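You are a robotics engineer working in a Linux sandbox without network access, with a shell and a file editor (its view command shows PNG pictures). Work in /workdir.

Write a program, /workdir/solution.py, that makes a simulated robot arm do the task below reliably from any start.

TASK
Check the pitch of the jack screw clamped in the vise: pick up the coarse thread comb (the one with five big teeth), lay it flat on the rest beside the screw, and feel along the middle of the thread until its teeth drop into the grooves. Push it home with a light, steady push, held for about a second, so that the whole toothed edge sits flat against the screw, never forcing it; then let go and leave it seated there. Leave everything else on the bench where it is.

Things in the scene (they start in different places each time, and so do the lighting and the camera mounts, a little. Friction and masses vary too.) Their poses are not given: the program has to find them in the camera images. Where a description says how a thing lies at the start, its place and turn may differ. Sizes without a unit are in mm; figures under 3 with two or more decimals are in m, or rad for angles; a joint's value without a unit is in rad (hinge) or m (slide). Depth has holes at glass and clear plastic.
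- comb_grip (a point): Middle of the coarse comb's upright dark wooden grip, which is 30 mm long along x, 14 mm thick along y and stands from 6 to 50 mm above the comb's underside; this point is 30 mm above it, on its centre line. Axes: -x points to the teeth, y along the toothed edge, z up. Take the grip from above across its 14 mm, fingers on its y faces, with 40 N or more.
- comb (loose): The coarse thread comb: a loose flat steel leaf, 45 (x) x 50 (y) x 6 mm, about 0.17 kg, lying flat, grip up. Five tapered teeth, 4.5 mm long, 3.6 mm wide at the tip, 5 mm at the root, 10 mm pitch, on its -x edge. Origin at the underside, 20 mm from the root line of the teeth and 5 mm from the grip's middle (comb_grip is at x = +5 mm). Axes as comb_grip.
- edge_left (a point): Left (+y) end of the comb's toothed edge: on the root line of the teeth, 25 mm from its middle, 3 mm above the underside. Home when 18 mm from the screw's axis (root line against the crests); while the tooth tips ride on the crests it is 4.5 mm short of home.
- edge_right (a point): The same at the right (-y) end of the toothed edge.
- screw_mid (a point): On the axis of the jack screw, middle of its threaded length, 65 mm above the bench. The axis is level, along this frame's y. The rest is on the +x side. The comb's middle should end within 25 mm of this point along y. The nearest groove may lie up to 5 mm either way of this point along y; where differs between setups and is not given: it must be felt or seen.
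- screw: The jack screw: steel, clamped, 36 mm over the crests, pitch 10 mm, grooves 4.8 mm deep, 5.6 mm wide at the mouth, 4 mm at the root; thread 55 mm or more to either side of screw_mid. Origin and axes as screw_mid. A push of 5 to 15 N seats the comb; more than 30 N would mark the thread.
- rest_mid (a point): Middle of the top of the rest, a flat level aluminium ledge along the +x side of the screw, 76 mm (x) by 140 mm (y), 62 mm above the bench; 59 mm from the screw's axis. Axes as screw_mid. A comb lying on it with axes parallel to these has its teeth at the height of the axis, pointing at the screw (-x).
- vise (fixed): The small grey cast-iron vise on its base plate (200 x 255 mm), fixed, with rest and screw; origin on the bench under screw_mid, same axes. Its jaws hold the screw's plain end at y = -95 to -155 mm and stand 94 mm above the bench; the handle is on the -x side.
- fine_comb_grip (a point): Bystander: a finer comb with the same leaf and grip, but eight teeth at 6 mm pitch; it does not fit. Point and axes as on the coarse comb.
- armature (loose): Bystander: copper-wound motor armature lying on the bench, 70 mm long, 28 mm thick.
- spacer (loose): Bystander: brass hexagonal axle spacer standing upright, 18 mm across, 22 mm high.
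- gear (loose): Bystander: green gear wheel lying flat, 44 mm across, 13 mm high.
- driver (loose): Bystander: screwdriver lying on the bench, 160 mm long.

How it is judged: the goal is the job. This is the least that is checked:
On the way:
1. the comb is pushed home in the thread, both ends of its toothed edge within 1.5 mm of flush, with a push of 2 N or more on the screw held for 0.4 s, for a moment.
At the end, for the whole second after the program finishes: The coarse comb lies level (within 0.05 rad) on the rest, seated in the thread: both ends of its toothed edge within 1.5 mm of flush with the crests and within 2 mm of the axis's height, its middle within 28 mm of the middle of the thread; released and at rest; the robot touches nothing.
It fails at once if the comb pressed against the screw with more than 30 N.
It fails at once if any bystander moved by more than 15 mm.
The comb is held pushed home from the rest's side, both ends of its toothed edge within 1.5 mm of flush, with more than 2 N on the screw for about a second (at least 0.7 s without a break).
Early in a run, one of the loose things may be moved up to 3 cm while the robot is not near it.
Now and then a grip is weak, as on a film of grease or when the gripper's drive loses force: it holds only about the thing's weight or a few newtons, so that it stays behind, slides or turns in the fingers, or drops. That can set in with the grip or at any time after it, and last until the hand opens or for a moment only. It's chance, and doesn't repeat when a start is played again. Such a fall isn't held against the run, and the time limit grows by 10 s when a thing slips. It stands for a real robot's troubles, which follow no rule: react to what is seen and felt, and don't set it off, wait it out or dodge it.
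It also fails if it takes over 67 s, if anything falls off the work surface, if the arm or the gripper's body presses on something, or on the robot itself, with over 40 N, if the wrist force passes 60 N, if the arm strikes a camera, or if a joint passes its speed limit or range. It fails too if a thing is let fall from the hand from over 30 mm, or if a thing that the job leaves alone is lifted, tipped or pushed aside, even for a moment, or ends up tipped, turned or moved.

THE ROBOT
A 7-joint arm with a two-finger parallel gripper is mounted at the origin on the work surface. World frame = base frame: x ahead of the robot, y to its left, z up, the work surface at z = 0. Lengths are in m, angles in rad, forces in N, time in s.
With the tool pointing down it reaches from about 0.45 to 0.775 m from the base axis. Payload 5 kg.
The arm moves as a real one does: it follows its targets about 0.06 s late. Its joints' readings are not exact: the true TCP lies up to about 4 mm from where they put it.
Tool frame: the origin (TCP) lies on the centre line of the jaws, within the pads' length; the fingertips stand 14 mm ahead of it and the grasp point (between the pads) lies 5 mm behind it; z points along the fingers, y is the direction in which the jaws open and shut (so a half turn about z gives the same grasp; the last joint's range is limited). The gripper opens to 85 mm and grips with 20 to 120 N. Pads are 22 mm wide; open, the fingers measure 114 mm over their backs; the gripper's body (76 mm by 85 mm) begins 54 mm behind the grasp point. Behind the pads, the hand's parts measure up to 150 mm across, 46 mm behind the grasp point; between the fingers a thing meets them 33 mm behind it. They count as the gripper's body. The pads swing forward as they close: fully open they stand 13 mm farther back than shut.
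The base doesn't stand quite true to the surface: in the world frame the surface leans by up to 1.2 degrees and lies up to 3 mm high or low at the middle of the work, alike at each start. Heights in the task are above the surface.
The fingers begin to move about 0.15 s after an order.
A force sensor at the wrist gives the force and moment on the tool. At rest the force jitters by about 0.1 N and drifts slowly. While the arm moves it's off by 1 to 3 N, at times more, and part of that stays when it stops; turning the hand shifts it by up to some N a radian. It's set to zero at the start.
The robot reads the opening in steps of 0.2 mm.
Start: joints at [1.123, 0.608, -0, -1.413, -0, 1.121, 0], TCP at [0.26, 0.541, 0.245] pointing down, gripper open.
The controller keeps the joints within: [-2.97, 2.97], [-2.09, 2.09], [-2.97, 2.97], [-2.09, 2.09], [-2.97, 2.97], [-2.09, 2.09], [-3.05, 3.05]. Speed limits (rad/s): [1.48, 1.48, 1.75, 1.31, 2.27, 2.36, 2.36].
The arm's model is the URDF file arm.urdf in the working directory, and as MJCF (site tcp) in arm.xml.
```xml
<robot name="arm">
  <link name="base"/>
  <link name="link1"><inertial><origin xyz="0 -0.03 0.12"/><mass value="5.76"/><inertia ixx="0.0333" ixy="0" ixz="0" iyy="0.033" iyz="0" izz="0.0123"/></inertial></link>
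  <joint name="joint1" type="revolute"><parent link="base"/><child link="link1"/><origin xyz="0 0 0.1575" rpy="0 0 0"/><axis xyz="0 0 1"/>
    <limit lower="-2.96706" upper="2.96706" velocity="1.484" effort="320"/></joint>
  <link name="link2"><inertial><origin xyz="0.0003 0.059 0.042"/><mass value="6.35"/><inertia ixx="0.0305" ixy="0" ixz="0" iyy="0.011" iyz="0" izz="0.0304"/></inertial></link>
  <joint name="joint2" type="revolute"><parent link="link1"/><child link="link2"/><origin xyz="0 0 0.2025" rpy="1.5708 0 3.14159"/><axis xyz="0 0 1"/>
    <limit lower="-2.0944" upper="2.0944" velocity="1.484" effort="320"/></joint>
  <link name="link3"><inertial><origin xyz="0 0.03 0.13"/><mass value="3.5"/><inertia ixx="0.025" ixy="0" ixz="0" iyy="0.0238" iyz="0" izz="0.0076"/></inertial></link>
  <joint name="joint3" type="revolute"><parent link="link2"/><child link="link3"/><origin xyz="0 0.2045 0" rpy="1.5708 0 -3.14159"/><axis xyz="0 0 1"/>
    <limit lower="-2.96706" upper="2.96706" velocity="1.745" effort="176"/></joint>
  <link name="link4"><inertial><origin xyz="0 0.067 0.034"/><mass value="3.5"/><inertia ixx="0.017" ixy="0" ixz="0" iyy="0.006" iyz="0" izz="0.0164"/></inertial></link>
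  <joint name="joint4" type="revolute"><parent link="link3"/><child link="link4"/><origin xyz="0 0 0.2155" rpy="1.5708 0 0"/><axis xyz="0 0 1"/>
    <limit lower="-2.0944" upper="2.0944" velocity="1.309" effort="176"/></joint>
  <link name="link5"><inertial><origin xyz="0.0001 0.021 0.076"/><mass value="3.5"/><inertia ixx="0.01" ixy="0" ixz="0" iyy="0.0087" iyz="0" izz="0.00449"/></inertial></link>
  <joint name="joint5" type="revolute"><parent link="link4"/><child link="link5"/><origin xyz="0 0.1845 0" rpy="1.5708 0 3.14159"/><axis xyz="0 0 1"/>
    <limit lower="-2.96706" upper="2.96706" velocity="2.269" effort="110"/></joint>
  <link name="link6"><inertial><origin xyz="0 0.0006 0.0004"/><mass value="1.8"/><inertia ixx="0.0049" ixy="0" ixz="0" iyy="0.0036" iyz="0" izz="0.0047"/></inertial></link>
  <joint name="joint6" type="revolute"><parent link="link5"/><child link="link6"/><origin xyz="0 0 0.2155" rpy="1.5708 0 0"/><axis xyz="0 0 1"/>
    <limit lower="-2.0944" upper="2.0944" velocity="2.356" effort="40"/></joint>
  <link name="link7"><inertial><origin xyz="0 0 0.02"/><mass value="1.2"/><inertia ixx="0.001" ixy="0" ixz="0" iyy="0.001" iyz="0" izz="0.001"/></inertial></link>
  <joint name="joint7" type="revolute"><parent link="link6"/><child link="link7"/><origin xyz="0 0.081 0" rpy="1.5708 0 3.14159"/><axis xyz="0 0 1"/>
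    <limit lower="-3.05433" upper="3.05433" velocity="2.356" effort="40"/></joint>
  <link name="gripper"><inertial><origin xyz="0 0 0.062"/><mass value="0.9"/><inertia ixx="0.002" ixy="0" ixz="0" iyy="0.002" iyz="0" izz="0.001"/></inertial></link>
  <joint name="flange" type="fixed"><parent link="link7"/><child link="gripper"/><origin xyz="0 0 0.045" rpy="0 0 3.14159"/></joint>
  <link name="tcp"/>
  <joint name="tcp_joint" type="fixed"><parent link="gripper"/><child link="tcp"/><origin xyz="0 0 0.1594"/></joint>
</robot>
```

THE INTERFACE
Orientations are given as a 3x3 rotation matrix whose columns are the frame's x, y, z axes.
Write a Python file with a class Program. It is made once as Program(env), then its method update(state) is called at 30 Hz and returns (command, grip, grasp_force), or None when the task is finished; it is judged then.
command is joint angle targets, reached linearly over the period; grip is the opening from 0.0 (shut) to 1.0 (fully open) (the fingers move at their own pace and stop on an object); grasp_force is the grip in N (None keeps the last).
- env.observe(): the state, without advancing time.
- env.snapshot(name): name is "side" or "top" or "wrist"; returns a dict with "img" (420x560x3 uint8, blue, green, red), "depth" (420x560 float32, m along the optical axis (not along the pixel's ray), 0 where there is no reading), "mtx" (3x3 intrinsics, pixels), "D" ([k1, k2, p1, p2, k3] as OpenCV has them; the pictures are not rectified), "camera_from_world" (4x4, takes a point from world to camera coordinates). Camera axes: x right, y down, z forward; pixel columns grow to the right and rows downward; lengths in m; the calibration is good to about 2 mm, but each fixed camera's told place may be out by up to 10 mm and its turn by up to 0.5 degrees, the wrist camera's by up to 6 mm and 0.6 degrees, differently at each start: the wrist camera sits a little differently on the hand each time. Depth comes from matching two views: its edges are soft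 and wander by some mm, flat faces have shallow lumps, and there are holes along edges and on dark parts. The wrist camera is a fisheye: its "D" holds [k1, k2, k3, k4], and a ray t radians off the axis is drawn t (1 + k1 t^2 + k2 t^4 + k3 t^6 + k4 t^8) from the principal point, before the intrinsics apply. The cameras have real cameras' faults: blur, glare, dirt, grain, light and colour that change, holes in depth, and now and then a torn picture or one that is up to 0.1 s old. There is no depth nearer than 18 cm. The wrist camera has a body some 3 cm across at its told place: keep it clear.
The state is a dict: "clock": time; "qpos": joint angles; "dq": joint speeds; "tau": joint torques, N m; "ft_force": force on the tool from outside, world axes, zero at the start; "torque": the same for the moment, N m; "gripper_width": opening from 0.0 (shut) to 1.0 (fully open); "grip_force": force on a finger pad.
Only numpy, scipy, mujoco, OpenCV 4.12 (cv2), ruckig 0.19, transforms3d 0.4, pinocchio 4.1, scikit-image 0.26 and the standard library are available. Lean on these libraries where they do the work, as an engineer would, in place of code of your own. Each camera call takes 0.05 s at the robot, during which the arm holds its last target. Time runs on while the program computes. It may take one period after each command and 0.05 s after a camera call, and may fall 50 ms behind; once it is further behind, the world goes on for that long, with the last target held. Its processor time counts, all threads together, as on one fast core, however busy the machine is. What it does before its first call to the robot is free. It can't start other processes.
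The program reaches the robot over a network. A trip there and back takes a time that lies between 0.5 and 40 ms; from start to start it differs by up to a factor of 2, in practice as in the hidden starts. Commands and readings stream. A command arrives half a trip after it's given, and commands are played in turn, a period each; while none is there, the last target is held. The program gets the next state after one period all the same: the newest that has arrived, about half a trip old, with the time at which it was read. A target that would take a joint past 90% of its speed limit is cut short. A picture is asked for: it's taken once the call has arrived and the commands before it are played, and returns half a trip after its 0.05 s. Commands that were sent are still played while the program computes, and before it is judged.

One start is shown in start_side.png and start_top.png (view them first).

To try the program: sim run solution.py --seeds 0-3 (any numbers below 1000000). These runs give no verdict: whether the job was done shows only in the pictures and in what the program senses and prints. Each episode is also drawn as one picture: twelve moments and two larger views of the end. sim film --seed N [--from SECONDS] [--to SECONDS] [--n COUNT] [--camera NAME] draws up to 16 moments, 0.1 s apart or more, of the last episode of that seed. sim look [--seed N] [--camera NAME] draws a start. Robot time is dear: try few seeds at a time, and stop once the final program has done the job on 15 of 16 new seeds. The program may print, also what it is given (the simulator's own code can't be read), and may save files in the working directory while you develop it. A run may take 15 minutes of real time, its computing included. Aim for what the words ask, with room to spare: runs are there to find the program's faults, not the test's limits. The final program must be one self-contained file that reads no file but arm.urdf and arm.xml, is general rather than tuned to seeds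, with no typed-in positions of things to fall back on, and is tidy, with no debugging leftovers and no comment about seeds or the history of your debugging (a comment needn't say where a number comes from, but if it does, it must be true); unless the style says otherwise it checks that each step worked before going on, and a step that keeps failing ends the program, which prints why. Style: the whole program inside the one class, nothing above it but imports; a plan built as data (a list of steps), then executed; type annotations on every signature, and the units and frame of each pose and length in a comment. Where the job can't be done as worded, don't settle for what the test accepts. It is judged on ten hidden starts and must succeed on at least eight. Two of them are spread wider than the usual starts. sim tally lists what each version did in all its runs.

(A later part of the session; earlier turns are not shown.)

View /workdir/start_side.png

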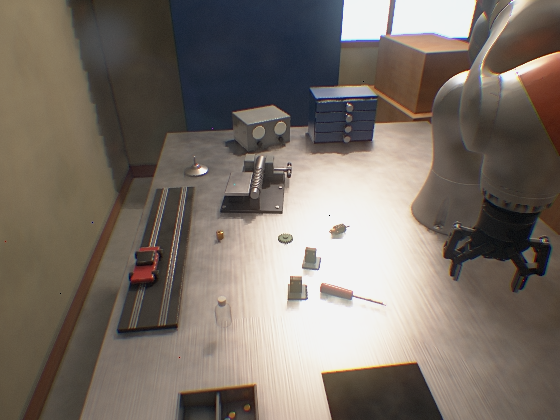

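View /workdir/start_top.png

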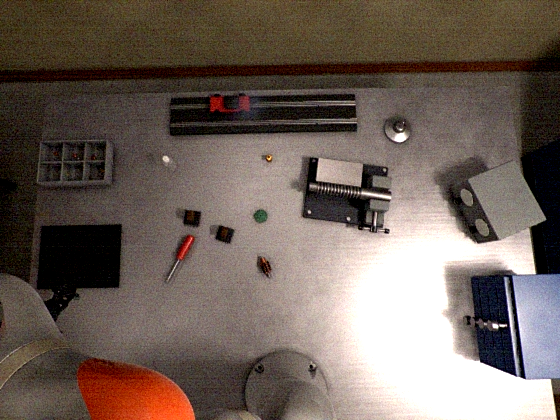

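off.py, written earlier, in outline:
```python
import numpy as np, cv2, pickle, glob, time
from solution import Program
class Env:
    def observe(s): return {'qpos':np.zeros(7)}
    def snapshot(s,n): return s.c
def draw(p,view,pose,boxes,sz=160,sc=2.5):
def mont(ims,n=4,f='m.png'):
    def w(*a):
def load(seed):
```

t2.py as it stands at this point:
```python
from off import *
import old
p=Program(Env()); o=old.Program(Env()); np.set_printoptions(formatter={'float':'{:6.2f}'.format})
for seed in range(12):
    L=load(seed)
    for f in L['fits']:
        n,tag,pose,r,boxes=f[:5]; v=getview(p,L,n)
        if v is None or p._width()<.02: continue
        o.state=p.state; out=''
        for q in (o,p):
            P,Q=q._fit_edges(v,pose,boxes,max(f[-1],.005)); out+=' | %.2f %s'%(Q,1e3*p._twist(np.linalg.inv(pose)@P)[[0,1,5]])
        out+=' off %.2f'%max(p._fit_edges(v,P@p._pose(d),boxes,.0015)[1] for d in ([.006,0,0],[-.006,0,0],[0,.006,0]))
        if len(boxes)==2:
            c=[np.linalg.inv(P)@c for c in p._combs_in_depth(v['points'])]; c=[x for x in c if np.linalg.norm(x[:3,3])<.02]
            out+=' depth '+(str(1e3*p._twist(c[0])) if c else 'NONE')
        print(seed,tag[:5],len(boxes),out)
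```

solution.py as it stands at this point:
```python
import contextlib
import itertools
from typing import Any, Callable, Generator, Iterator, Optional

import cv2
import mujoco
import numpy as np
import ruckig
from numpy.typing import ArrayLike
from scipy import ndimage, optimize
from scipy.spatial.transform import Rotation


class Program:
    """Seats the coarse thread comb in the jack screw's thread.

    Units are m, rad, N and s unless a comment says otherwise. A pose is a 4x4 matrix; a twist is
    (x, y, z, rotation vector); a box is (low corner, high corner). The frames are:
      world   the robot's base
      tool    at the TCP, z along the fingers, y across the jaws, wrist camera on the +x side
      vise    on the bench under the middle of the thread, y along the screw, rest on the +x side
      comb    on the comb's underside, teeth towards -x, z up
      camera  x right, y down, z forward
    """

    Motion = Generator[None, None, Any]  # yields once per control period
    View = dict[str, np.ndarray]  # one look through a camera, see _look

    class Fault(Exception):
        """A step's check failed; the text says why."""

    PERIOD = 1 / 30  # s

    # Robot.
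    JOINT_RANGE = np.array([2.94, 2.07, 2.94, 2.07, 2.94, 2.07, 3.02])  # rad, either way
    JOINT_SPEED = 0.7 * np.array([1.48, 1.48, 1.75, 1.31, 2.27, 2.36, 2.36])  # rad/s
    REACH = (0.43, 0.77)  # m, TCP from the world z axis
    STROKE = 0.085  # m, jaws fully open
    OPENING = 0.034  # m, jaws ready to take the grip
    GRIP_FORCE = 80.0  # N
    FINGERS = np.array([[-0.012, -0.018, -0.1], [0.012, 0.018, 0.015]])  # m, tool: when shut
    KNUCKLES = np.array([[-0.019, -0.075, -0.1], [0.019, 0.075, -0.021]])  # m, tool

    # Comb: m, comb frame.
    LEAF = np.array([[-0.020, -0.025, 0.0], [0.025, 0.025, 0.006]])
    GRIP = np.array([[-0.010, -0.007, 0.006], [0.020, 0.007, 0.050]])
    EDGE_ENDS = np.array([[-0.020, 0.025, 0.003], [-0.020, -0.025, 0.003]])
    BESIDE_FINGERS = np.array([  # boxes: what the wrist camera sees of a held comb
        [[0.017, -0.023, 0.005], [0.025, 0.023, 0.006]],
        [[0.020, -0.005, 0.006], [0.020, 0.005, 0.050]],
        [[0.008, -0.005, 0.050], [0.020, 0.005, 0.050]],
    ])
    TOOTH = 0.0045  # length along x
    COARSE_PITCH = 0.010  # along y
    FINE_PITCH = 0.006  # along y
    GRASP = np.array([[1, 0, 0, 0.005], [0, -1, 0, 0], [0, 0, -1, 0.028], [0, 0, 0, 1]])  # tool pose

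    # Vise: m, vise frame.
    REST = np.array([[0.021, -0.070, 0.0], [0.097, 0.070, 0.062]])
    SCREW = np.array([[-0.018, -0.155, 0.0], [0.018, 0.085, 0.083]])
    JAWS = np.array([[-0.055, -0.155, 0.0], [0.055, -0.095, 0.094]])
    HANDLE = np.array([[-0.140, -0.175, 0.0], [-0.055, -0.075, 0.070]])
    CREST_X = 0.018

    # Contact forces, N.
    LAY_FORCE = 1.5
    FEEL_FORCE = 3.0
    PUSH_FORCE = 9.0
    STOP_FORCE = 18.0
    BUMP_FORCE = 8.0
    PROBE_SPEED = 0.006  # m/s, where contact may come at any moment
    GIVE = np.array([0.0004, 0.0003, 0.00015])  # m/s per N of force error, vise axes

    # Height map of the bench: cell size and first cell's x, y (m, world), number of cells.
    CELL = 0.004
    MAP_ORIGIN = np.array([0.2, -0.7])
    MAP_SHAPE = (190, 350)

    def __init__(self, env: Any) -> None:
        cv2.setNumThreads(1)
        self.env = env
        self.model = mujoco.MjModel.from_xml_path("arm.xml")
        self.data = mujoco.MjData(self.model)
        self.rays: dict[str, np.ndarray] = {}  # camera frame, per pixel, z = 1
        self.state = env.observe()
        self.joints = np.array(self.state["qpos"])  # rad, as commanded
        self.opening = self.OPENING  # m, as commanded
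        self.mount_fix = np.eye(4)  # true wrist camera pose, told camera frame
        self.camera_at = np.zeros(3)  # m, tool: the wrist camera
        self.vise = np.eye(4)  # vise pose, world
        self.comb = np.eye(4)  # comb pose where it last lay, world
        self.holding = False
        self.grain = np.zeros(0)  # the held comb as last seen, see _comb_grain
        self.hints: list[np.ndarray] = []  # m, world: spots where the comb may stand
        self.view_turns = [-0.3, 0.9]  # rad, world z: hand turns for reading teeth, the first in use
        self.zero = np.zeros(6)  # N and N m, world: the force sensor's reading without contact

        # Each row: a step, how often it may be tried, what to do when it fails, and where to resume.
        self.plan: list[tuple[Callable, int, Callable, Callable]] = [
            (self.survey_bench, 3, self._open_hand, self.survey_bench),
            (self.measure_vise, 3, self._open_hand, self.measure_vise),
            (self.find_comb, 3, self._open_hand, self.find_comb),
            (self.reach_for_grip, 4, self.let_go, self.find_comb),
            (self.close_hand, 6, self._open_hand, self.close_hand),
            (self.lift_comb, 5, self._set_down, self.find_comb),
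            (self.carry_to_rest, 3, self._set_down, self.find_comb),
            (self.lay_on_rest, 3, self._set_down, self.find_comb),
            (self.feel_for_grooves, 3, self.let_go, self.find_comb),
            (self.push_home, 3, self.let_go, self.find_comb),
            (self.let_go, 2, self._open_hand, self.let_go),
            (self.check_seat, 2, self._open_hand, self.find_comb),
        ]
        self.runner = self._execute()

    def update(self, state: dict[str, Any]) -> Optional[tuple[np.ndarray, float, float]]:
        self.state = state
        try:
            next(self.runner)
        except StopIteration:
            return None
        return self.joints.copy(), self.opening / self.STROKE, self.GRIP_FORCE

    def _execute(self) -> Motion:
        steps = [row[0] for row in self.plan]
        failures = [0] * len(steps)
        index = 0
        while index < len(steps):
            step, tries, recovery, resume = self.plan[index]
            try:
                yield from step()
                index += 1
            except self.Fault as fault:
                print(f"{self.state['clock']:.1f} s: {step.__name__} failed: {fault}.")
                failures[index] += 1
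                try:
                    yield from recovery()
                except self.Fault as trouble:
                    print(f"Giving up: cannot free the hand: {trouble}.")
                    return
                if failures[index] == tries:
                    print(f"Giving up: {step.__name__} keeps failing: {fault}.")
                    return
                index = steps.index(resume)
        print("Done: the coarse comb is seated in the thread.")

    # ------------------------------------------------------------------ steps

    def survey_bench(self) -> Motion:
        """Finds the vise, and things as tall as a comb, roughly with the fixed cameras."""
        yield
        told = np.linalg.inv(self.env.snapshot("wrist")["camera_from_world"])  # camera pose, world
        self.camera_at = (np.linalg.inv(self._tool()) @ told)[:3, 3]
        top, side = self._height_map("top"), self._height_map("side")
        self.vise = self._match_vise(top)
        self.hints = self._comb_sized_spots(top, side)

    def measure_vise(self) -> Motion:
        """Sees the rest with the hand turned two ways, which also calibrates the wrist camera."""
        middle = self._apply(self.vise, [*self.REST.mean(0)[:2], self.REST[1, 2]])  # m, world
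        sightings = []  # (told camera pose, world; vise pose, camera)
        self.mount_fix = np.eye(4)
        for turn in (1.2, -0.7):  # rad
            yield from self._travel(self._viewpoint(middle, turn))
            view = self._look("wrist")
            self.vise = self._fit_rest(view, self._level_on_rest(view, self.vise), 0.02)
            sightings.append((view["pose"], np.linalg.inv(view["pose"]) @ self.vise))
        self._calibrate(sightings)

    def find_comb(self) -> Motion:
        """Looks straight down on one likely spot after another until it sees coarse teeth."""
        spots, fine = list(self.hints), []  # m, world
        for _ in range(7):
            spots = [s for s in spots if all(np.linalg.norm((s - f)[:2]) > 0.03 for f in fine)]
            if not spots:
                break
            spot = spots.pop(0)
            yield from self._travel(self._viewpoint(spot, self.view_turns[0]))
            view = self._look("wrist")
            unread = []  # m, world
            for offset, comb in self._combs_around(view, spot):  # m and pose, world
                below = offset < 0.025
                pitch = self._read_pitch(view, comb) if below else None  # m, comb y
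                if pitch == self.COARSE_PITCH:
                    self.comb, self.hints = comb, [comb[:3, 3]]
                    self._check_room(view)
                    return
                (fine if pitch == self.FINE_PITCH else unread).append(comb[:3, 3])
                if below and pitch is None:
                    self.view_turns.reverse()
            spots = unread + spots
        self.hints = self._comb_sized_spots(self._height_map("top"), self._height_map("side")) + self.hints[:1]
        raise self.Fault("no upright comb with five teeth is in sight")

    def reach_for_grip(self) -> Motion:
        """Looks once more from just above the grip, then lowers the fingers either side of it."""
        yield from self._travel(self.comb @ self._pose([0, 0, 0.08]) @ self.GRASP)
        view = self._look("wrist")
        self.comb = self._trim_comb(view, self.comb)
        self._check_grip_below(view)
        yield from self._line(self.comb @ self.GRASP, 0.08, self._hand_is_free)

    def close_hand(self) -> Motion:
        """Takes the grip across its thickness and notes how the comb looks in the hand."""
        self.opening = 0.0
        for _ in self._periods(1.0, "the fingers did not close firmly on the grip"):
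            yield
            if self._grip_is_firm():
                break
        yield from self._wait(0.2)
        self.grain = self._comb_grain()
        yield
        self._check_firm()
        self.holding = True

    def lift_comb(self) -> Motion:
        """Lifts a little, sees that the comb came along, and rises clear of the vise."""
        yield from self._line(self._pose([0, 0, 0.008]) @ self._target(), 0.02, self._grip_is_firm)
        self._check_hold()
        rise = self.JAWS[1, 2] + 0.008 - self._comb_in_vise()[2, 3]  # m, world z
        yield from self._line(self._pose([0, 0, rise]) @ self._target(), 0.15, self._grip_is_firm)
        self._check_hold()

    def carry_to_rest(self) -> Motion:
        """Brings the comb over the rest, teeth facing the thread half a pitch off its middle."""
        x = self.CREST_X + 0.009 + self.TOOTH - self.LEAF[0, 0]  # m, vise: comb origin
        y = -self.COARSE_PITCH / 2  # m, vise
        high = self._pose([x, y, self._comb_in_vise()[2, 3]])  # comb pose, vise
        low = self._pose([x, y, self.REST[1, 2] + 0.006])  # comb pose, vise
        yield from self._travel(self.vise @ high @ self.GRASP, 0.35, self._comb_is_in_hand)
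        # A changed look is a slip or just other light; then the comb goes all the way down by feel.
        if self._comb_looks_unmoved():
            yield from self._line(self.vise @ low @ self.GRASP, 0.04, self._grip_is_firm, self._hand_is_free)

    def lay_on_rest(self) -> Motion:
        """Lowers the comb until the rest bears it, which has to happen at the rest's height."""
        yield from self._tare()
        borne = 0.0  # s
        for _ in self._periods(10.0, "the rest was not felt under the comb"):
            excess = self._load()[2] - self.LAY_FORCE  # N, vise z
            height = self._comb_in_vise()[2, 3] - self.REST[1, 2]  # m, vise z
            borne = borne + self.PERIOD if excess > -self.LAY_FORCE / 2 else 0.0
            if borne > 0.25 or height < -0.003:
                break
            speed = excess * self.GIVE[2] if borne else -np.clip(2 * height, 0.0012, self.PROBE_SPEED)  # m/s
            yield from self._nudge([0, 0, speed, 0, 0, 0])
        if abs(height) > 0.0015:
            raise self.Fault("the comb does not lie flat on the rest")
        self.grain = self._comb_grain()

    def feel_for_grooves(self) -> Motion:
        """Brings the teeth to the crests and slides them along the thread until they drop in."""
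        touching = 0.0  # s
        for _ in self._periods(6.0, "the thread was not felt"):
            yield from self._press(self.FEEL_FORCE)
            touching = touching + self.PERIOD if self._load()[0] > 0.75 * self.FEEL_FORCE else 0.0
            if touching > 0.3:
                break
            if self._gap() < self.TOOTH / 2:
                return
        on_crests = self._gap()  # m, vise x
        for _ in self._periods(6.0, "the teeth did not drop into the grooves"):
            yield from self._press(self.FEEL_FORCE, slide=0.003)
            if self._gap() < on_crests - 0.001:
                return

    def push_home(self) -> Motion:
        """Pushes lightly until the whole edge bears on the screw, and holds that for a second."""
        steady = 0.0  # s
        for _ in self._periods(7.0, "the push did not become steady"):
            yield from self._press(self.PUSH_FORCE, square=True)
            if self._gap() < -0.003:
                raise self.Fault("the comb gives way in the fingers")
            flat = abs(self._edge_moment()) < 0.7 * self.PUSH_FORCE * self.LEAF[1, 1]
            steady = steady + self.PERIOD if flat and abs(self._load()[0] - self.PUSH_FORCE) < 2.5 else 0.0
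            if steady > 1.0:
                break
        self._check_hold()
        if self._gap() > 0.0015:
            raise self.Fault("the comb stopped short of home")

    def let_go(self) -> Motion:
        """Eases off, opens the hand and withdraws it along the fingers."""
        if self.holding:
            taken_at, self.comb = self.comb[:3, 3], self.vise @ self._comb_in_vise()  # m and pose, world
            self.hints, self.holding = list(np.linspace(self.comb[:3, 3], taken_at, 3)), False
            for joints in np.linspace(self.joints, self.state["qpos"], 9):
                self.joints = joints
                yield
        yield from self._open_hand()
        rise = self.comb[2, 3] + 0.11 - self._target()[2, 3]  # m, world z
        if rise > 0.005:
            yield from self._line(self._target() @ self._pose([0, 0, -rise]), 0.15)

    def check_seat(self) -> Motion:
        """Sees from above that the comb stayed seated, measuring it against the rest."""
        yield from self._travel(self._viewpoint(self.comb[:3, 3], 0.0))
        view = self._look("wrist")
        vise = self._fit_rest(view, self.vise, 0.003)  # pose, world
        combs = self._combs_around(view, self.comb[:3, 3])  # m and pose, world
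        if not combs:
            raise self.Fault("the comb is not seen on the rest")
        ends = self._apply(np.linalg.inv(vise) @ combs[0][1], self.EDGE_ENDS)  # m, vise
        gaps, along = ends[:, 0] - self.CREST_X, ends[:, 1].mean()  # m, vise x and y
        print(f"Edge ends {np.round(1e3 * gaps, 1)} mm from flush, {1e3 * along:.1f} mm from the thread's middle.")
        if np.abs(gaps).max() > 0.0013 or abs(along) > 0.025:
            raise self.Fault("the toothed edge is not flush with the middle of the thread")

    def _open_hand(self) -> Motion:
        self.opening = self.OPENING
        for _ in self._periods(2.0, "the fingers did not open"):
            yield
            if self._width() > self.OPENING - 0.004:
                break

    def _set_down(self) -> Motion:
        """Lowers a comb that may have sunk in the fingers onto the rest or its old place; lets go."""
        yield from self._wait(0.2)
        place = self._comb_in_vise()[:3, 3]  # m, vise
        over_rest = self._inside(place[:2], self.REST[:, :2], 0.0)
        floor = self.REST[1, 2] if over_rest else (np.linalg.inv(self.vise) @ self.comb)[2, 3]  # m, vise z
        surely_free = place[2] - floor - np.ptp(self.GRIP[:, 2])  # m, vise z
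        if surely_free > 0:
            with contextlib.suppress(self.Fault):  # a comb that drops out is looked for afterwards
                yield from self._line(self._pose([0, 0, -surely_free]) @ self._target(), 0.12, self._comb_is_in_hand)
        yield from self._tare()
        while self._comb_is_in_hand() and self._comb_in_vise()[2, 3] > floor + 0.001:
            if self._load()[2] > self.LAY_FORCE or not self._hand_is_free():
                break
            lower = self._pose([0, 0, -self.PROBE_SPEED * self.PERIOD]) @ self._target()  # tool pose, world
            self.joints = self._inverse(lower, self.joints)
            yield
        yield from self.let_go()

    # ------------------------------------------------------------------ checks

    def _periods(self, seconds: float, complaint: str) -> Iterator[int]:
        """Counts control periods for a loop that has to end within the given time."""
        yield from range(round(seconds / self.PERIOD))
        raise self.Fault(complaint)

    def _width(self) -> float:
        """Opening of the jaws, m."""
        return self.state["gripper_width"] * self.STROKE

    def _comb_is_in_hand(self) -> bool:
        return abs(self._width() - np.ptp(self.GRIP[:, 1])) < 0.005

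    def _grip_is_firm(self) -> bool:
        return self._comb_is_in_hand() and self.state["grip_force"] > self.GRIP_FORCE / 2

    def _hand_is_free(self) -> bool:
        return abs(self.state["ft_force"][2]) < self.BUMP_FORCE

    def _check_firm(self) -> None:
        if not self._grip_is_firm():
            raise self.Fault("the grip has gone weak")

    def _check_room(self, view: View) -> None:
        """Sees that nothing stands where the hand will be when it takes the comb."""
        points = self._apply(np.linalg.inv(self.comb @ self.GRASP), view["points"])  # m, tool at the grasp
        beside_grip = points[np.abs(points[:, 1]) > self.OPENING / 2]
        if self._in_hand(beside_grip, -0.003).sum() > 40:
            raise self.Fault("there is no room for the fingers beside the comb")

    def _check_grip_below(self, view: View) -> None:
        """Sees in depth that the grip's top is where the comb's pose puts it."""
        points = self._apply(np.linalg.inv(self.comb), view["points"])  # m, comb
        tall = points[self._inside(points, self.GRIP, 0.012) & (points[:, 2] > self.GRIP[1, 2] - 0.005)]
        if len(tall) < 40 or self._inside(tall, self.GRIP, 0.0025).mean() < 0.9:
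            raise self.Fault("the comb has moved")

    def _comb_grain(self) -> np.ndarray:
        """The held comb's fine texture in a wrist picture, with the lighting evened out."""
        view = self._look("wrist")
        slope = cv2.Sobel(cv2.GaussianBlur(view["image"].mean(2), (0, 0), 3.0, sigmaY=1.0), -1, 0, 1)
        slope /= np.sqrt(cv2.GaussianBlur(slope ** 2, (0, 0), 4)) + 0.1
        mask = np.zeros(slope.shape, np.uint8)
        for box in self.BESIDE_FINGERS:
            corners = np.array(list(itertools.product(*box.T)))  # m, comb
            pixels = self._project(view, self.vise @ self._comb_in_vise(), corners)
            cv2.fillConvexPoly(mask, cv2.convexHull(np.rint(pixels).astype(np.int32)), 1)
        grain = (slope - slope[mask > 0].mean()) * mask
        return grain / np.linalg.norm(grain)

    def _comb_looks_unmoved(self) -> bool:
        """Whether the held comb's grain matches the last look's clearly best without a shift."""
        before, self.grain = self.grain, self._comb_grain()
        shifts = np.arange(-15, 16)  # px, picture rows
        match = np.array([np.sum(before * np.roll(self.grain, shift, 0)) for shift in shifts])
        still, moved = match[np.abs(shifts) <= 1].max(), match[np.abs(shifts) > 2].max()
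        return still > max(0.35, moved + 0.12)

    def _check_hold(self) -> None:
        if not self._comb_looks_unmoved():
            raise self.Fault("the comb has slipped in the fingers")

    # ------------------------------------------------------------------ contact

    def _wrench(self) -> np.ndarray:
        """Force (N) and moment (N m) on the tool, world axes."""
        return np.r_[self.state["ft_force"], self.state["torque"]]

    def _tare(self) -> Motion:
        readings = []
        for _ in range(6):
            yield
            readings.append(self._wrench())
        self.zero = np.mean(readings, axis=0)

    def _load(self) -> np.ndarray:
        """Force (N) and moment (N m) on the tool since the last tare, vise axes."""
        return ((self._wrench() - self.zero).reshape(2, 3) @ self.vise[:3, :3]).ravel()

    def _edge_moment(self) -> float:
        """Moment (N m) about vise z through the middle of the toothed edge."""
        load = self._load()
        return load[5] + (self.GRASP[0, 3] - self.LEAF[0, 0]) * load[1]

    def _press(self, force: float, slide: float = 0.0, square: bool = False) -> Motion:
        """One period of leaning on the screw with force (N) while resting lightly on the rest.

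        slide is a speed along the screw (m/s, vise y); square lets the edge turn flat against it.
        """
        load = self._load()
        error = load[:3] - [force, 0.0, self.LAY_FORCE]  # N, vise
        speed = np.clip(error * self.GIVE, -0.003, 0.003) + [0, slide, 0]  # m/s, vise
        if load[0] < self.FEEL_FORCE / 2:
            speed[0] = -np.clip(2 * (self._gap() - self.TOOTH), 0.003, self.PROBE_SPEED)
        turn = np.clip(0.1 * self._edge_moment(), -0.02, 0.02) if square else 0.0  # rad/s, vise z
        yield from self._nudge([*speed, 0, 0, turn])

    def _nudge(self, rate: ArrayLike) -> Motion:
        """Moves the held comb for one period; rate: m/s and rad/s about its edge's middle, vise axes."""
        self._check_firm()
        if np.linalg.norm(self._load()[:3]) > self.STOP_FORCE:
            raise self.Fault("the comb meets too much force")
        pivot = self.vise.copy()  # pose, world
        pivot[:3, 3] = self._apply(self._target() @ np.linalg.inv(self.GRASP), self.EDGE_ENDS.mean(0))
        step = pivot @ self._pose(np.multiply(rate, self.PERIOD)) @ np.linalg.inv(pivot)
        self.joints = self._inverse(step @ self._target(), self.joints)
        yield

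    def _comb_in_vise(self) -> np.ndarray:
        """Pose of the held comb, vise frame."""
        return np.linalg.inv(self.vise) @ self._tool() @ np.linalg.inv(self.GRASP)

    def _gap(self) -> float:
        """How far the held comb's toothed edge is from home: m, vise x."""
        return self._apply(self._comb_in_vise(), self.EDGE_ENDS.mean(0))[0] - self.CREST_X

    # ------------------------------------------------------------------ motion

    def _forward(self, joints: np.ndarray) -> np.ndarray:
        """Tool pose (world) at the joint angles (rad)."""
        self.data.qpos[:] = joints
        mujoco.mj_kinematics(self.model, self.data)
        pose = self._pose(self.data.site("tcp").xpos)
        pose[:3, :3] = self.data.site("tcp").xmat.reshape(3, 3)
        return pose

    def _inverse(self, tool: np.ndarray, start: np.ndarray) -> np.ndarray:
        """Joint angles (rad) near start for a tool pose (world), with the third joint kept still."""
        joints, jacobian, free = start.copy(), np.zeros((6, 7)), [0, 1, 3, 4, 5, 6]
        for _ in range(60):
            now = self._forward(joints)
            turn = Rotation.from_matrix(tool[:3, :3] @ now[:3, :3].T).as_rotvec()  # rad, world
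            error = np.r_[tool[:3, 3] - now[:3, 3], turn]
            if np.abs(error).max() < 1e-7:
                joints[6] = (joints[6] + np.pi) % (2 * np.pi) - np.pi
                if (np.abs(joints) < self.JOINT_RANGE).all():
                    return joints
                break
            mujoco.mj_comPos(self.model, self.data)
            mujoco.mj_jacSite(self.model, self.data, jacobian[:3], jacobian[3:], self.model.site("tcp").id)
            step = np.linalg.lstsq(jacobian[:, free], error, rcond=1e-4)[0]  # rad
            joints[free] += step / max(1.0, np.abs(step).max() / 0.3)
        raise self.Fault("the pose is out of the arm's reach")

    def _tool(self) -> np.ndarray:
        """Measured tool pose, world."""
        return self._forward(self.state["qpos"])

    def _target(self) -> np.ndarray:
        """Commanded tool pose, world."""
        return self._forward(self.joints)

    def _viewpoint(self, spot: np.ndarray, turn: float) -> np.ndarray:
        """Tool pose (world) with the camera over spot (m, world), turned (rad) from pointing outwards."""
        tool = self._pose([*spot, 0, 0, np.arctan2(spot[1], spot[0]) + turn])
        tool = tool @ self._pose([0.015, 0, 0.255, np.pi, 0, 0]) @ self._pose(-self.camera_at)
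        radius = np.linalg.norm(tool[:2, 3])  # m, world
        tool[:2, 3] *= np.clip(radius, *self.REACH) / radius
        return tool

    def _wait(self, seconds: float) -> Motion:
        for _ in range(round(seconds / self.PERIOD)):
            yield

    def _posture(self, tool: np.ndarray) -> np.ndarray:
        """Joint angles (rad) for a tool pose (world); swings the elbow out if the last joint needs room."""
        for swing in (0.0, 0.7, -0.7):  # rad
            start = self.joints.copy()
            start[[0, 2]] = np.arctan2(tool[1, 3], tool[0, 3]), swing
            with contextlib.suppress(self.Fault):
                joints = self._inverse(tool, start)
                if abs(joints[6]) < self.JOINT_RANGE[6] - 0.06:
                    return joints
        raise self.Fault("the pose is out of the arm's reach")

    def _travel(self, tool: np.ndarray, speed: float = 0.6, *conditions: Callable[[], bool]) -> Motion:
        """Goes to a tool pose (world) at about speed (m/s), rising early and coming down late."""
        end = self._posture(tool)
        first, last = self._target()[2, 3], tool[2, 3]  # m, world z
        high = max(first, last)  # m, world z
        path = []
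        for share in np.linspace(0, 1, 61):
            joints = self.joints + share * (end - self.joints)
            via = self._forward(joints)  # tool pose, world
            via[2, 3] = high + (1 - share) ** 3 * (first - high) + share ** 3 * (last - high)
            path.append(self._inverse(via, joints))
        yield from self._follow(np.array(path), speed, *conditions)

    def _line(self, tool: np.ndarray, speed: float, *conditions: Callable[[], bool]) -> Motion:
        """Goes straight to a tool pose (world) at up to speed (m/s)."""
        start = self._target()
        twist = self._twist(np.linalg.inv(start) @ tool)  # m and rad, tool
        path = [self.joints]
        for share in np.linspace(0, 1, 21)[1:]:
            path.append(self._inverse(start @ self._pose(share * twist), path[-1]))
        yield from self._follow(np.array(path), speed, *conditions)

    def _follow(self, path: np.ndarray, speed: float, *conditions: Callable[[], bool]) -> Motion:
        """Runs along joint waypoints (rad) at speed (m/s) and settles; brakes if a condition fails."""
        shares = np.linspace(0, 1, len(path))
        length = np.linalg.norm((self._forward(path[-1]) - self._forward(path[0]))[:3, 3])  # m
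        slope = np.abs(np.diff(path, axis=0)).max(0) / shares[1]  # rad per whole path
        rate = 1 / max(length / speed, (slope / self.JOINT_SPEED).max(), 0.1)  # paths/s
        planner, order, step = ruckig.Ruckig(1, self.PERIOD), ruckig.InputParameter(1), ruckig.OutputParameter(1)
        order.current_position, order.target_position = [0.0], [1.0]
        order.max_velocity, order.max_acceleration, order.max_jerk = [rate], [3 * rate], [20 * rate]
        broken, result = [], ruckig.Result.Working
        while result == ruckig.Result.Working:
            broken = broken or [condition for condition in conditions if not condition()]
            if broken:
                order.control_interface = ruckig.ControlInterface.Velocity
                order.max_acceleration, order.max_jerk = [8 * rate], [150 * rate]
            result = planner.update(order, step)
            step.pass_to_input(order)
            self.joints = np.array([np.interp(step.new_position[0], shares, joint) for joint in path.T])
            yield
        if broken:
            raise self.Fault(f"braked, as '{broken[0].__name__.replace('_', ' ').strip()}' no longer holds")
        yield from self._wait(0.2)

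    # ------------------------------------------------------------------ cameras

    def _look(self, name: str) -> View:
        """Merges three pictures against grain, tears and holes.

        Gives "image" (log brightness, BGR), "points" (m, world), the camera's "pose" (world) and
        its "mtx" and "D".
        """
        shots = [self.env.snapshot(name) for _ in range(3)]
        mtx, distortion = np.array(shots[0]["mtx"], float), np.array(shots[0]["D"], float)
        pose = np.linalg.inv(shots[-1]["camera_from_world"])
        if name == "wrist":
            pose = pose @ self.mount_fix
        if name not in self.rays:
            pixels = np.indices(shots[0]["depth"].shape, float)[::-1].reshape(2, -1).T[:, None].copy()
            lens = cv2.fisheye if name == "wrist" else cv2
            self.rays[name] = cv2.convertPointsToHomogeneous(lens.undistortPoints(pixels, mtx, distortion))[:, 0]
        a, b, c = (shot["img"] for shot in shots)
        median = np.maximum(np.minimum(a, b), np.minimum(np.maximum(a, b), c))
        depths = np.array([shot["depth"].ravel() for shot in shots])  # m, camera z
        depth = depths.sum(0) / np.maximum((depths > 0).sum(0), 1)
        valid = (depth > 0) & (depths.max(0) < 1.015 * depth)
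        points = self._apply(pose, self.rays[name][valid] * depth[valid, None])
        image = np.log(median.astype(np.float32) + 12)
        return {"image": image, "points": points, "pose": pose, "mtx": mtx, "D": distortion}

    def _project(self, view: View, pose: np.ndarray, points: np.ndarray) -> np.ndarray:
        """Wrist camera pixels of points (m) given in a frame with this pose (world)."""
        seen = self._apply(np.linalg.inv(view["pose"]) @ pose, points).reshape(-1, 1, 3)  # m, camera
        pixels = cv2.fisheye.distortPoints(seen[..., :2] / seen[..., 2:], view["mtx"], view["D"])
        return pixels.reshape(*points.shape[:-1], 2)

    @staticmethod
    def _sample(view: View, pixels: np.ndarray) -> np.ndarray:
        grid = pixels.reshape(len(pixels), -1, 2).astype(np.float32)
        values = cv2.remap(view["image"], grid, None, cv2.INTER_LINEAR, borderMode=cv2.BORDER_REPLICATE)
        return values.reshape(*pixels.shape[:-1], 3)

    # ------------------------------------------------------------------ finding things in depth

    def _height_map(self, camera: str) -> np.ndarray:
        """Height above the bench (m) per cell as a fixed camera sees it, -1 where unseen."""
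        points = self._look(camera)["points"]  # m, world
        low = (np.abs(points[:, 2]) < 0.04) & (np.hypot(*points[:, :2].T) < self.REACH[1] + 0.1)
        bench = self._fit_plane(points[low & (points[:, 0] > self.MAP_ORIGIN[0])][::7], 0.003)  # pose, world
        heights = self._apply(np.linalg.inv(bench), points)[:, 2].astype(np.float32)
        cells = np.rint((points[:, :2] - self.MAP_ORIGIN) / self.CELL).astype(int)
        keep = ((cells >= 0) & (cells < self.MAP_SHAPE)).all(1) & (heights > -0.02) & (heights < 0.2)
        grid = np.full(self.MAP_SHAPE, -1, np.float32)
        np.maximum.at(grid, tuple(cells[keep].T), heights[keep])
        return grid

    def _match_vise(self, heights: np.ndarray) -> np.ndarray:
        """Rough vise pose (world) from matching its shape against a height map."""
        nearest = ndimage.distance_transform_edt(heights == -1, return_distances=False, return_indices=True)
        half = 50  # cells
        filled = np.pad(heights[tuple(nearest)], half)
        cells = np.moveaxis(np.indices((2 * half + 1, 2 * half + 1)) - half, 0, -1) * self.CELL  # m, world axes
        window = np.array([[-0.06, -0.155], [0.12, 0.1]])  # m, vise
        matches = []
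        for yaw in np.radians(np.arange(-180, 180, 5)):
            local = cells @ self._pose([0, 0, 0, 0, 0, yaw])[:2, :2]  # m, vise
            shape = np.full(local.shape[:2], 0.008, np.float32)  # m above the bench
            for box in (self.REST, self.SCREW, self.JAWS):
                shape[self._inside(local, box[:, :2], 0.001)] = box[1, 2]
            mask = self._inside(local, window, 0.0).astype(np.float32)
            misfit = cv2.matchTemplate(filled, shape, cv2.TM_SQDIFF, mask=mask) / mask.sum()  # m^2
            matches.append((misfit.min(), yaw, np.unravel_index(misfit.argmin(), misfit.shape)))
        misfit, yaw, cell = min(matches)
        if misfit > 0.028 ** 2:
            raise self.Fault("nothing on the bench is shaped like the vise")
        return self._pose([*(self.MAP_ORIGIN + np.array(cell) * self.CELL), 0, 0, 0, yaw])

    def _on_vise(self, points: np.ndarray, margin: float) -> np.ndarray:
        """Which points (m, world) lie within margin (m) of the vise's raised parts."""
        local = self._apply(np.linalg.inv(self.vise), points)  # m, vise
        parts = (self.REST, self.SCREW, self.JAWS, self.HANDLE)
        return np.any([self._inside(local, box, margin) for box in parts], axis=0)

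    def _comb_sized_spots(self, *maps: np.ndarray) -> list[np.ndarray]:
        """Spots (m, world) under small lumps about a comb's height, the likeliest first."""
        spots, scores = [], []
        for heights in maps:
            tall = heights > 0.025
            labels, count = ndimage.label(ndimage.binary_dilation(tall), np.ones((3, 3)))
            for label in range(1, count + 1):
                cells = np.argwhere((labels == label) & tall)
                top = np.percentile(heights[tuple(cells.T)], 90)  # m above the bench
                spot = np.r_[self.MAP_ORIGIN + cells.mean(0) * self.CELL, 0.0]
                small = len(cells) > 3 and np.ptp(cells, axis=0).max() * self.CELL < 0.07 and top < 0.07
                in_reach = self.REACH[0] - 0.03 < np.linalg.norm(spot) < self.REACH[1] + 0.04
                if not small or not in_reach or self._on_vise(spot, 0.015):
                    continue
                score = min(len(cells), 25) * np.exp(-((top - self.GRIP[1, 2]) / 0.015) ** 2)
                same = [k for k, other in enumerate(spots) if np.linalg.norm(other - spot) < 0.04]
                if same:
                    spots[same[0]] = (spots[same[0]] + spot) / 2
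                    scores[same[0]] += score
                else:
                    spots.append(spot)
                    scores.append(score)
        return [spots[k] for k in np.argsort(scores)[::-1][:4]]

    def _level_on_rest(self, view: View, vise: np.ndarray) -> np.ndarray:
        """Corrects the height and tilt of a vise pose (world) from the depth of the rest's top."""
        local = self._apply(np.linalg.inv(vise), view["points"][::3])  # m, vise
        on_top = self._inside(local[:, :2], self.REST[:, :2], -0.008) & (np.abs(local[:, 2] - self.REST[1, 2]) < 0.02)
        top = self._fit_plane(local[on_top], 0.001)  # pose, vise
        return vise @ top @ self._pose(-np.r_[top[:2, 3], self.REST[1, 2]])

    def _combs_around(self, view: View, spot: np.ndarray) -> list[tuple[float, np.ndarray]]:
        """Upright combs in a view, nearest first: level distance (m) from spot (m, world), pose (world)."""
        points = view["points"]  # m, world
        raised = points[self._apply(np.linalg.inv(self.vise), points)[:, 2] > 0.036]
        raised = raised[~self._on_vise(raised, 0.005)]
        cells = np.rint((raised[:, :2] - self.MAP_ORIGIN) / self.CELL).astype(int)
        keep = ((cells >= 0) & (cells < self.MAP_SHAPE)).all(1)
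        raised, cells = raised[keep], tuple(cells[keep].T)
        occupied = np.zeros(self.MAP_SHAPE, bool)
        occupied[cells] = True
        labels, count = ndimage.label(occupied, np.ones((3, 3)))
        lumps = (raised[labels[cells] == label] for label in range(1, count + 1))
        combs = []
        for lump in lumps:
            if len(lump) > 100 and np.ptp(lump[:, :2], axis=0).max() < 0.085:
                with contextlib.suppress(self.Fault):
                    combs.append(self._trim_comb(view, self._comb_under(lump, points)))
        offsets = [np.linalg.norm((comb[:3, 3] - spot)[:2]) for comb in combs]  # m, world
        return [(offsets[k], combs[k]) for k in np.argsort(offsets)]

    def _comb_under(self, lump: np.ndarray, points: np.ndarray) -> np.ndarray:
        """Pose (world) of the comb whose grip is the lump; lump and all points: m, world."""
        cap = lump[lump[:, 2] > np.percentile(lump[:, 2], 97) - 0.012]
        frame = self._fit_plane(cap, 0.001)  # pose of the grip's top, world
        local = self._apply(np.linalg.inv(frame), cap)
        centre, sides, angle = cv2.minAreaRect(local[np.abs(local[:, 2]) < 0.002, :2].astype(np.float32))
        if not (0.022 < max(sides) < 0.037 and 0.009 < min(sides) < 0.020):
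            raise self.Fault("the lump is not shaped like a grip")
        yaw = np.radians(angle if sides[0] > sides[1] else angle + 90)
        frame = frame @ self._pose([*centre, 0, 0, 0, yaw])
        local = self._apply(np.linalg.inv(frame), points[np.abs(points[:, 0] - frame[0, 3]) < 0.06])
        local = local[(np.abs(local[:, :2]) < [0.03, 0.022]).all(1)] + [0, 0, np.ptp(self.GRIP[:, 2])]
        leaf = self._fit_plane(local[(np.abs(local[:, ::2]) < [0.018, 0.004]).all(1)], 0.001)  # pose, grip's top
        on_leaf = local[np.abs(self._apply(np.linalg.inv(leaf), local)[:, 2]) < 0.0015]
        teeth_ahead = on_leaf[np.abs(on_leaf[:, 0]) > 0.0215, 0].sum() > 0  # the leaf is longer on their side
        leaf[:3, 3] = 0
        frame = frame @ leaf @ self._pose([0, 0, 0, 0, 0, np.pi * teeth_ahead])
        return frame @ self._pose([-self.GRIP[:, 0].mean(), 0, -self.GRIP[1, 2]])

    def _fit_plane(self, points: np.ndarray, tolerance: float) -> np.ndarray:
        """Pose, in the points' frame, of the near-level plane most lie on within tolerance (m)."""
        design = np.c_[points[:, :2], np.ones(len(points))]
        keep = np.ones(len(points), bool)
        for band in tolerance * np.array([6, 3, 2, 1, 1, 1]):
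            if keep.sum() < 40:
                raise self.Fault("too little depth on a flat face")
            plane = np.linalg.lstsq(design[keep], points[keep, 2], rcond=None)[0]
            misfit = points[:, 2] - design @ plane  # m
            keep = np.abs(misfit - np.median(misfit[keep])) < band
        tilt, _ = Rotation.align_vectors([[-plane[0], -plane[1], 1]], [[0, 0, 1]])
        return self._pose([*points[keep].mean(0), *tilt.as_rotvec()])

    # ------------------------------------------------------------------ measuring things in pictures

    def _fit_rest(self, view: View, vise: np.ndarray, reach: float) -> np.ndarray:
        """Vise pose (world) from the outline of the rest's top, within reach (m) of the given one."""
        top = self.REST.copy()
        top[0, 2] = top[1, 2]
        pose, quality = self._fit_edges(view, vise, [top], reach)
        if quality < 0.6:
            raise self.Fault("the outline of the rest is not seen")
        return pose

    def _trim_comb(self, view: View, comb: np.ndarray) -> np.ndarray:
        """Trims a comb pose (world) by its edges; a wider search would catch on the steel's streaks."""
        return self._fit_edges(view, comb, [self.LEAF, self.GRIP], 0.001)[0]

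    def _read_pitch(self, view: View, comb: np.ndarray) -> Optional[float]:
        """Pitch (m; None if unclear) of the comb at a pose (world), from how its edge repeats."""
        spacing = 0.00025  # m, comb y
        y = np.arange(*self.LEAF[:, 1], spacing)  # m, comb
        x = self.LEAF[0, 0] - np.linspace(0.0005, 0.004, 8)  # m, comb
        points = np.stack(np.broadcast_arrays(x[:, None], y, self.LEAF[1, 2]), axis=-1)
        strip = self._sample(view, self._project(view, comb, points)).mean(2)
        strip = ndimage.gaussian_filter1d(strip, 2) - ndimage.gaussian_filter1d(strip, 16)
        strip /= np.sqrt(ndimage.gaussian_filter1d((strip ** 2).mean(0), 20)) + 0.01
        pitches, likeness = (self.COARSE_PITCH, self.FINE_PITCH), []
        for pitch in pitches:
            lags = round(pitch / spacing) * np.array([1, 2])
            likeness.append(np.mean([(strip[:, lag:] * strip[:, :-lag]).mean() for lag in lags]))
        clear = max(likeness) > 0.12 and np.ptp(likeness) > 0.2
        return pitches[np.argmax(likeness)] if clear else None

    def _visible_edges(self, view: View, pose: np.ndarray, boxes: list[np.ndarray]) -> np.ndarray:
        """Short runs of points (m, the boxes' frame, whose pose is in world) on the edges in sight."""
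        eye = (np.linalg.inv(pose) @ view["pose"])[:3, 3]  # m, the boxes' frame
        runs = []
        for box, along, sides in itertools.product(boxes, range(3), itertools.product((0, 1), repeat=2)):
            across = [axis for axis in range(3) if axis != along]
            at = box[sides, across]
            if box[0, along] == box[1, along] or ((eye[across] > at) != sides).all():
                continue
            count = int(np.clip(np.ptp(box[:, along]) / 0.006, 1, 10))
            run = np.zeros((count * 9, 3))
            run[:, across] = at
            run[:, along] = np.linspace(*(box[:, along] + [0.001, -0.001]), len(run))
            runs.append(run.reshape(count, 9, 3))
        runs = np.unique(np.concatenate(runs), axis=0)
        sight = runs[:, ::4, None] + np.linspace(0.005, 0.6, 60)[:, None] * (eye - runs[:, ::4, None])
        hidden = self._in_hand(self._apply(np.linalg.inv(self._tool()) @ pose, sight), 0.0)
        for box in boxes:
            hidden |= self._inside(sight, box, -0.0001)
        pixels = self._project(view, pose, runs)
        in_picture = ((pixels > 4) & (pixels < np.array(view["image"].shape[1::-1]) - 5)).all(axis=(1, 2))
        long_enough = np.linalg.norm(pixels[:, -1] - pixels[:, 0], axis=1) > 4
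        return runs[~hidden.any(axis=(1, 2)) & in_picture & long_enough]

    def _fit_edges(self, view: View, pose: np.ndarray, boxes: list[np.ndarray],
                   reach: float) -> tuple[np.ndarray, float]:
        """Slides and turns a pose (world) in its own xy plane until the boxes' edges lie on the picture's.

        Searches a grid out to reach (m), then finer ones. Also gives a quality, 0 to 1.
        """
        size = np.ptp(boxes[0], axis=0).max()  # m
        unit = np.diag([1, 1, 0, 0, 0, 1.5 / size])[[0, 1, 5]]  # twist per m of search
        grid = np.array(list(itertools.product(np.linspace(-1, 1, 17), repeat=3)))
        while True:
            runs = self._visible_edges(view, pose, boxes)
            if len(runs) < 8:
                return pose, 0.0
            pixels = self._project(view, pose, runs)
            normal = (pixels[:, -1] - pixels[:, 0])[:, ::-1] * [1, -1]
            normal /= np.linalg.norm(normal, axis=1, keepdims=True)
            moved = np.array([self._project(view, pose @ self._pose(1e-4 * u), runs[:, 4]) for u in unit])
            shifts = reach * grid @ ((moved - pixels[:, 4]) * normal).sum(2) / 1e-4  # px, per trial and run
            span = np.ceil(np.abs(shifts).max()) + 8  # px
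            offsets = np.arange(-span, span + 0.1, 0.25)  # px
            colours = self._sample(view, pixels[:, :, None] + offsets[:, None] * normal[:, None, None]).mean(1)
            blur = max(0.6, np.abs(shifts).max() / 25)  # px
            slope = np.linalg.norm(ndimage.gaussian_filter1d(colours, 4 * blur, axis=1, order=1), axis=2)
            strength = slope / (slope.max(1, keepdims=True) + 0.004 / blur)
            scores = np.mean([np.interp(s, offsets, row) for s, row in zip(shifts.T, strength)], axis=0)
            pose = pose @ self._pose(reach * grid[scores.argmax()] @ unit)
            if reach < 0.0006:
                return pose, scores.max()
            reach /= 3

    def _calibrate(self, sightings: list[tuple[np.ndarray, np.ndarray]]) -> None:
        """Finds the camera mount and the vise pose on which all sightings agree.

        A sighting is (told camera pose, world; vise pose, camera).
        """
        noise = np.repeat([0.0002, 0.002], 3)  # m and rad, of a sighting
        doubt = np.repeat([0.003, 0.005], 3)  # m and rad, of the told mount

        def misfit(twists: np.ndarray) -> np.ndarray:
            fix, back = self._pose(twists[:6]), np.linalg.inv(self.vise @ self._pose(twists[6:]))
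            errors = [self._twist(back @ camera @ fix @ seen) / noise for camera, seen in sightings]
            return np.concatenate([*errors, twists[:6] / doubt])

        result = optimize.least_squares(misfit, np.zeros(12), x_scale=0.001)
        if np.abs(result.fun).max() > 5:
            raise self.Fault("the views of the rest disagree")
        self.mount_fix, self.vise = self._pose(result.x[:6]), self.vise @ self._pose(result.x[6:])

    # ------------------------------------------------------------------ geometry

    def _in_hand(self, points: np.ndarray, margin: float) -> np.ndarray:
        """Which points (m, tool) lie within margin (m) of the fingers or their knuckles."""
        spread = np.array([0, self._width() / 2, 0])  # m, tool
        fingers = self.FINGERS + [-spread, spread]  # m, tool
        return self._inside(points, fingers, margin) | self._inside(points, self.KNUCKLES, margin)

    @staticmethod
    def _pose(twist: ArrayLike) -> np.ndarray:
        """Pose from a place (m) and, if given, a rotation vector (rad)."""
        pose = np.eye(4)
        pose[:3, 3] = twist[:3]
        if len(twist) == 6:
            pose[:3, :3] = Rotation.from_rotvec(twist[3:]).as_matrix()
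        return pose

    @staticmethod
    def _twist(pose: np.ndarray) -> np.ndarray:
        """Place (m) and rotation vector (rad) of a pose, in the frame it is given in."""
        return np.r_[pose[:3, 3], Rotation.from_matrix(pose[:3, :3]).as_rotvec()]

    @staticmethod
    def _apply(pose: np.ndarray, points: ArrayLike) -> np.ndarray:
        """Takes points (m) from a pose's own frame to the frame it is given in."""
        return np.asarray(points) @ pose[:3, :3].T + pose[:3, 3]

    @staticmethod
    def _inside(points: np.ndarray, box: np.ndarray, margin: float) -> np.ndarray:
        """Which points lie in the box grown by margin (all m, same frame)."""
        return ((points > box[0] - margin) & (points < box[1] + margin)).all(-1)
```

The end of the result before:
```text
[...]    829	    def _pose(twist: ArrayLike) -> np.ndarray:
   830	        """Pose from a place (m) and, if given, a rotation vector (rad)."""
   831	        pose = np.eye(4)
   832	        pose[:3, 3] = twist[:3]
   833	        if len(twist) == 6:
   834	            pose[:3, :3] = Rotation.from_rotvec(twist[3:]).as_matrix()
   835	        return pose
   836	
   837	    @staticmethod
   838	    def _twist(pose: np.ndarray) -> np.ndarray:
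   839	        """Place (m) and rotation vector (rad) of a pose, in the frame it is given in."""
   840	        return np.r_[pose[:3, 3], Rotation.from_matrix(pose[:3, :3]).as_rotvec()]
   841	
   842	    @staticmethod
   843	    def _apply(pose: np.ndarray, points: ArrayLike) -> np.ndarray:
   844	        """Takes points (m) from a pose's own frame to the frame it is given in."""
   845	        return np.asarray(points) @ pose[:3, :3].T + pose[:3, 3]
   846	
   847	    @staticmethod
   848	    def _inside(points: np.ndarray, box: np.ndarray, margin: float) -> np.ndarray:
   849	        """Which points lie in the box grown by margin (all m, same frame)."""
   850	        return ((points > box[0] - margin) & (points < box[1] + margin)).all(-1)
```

```bash
cd /workdir; python3 - <<'E'
s=open('solution.py').read()
def rep(a,b):
    global s
    assert s.count(a)==1,a
    s=s.replace(a,b)
def note(a,c): rep(a+'\n',a+'  # '+c+'\n')
rep("    # Contact forces, N.\n","    # Contact.\n")
note("LAY_FORCE = 1.5","N, borne by the rest"); note("FEEL_FORCE = 3.0","N, on the crests"); note("PUSH_FORCE = 9.0","N, to seat the comb")
note("STOP_FORCE = 18.0","N, ends any work in contact"); note("BUMP_FORCE = 8.0","N, ends a descent that should be free")
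rep("    def _open_hand","    # ------------------------------------------------------------------ recoveries\n\n    def _open_hand")
rep("        for _ in range(7):\n","        for _ in range(7):  # looks\n")
note("pose = np.linalg.inv(shots[-1][\"camera_from_world\"])","camera pose, world")
note("[:, 2].astype(np.float32)","m above the bench")
note("cells.mean(0) * self.CELL, 0.0]","m, world")
note("[:, 2] > 0.036]","m, world")
note("97) - 0.012]","m, world")
note("local = self._apply(np.linalg.inv(frame), cap)","m, grip's top")
note("else angle + 90)","rad, grip's top")
rep("        combs = []\n","        combs = []  # poses, world\n")
note("start = self._target()","tool pose, world")
note("top = self.REST.copy()","m, vise")
note("at = box[sides, across]","m, the boxes' frame")
rep("        path = []\n","        path = []  # rad\n"); note("path = [self.joints]","rad")
rep("self.PROBE_SPEED)  # m/s\n","self.PROBE_SPEED)  # m/s, vise z\n")
rep("[:3, 3])  # m\n","[:3, 3])  # m, world\n"); rep("axis=0).max()  # m\n","axis=0).max()  # m, the boxes' frame\n"); rep("@ plane  # m\n","@ plane  # m, the points' z\n")
rep("        grid = pixels.reshape(len",'        """Colours of the picture at pixel positions (column, row)."""\n        grid = pixels.reshape(len')
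rep("against grain, tears","against noise, tears")
open('solution.py','w').write(s)
E
cat > t2.py <<'E'
from off import *
p=Program(Env()); np.set_printoptions(precision=1)
for seed in range(12):
    L=load(seed); o=[]
    for f in L['fits']:
        n,tag,pose,r,boxes=f[:5]; v=getview(p,L,n)
        if v is None or len(boxes)<2 or tag[:4] not in('find','chec'): continue
        c=p._combs_around(v,pose[:3,3])[0][1]
        o.append(str(p._read_pitch(v,c))+('' if tag[0]=='f' else str(1e3*(p._apply(np.linalg.inv(p._fit_rest(v,p.vise,.003))@c,p.EDGE_ENDS)[:,0]-.018))))
    print(seed,o)
E
python3 t2.py; sim run solution.py --seeds 11; sim run solution.py --seeds 100-103
```

```text
0 ['0.006', '0.01', '0.01[0.2 0.5]']
1 ['0.01', '0.01[0.3 0.2]']
2 ['0.006', '0.01', '0.01[0.2 0.2]']
3 ['0.01', '0.01[0.2 0.2]']
4 ['0.006', '0.01', '0.01', '0.01', '0.01[0.4 0.4]']
5 ['0.006', '0.01', '0.01[0.1 0.3]']
6 ['0.01', '0.01', '0.01', 'None[0.2 0.3]']
7 ['0.006', '0.01', '0.01', '0.01', '0.01[0.4 0.3]']
8 ['0.01', '0.006', '0.006', '0.006']
9 ['0.006', '0.01', '0.01[0.4 0.4]']
10 ['0.006', '0.01', '0.01[ 0.3 -0. ]']
11 ['0.006', '0.01', '0.01', '0.01']
seed 11: ran (40.96 s, 0.47 s of it while the program computed)
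  peaks (forces smoothed over 0.04 s; joint_speed as a share of its limit): {'wrist_N': 8.82, 'joint_speed': 0.7}
  printed:
    Edge ends [0.4 0.5] mm from flush, 3.0 mm from the thread's middle.
    Done: the coarse comb is seated in the thread.
seed 11 drawn, picture: /workdir/pics/film_23_11.png
1 run
seed 100: ran (37.6 s, 0.47 s of it while the program computed)
  peaks (forces smoothed over 0.04 s; joint_speed as a share of its limit): {'wrist_N': 8.68, 'joint_speed': 0.7}
  printed:
    Edge ends [0.2 0. ] mm from flush, -2.1 mm from the thread's middle.
    Done: the coarse comb is seated in the thread.
seed 101: ran (30.04 s, 0.51 s of it while the program computed)
  peaks (forces smoothed over 0.04 s; joint_speed as a share of its limit): {'wrist_N': 8.66, 'joint_speed': 0.7}
  printed:
    Edge ends [0.3 0.1] mm from flush, -6.0 mm from the thread's middle.
    Done: the coarse comb is seated in the thread.
seed 102: ran (30.37 s, 0.51 s of it while the program computed)
  peaks (forces smoothed over 0.04 s; joint_speed as a share of its limit): {'wrist_N': 8.85, 'joint_speed': 0.7}
  printed:
    Edge ends [0.3 0.5] mm from flush, -4.1 mm from the thread's middle.
    Done: the coarse comb is seated in the thread.
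seed 103: ran (40.67 s, 0.53 s of it while the program computed)
  peaks (forces smoothed over 0.04 s; joint_speed as a share of its limit): {'wrist_N': 8.85, 'joint_speed': 0.7}
  printed:
    13.0 s: lift_comb failed: braked, as 'grip is firm' no longer holds.
    Edge ends [0.6 0.5] mm from flush, -2.9 mm from the thread's middle.
    Done: the coarse comb is seated in the thread.
seed 100 drawn, picture: /workdir/pics/film_27_100.png
seed 101 drawn, picture: /workdir/pics/film_27_101.png
seed 102 drawn, picture: /workdir/pics/film_27_102.png
seed 103 drawn, picture: /workdir/pics/film_27_103.png
4 run
```

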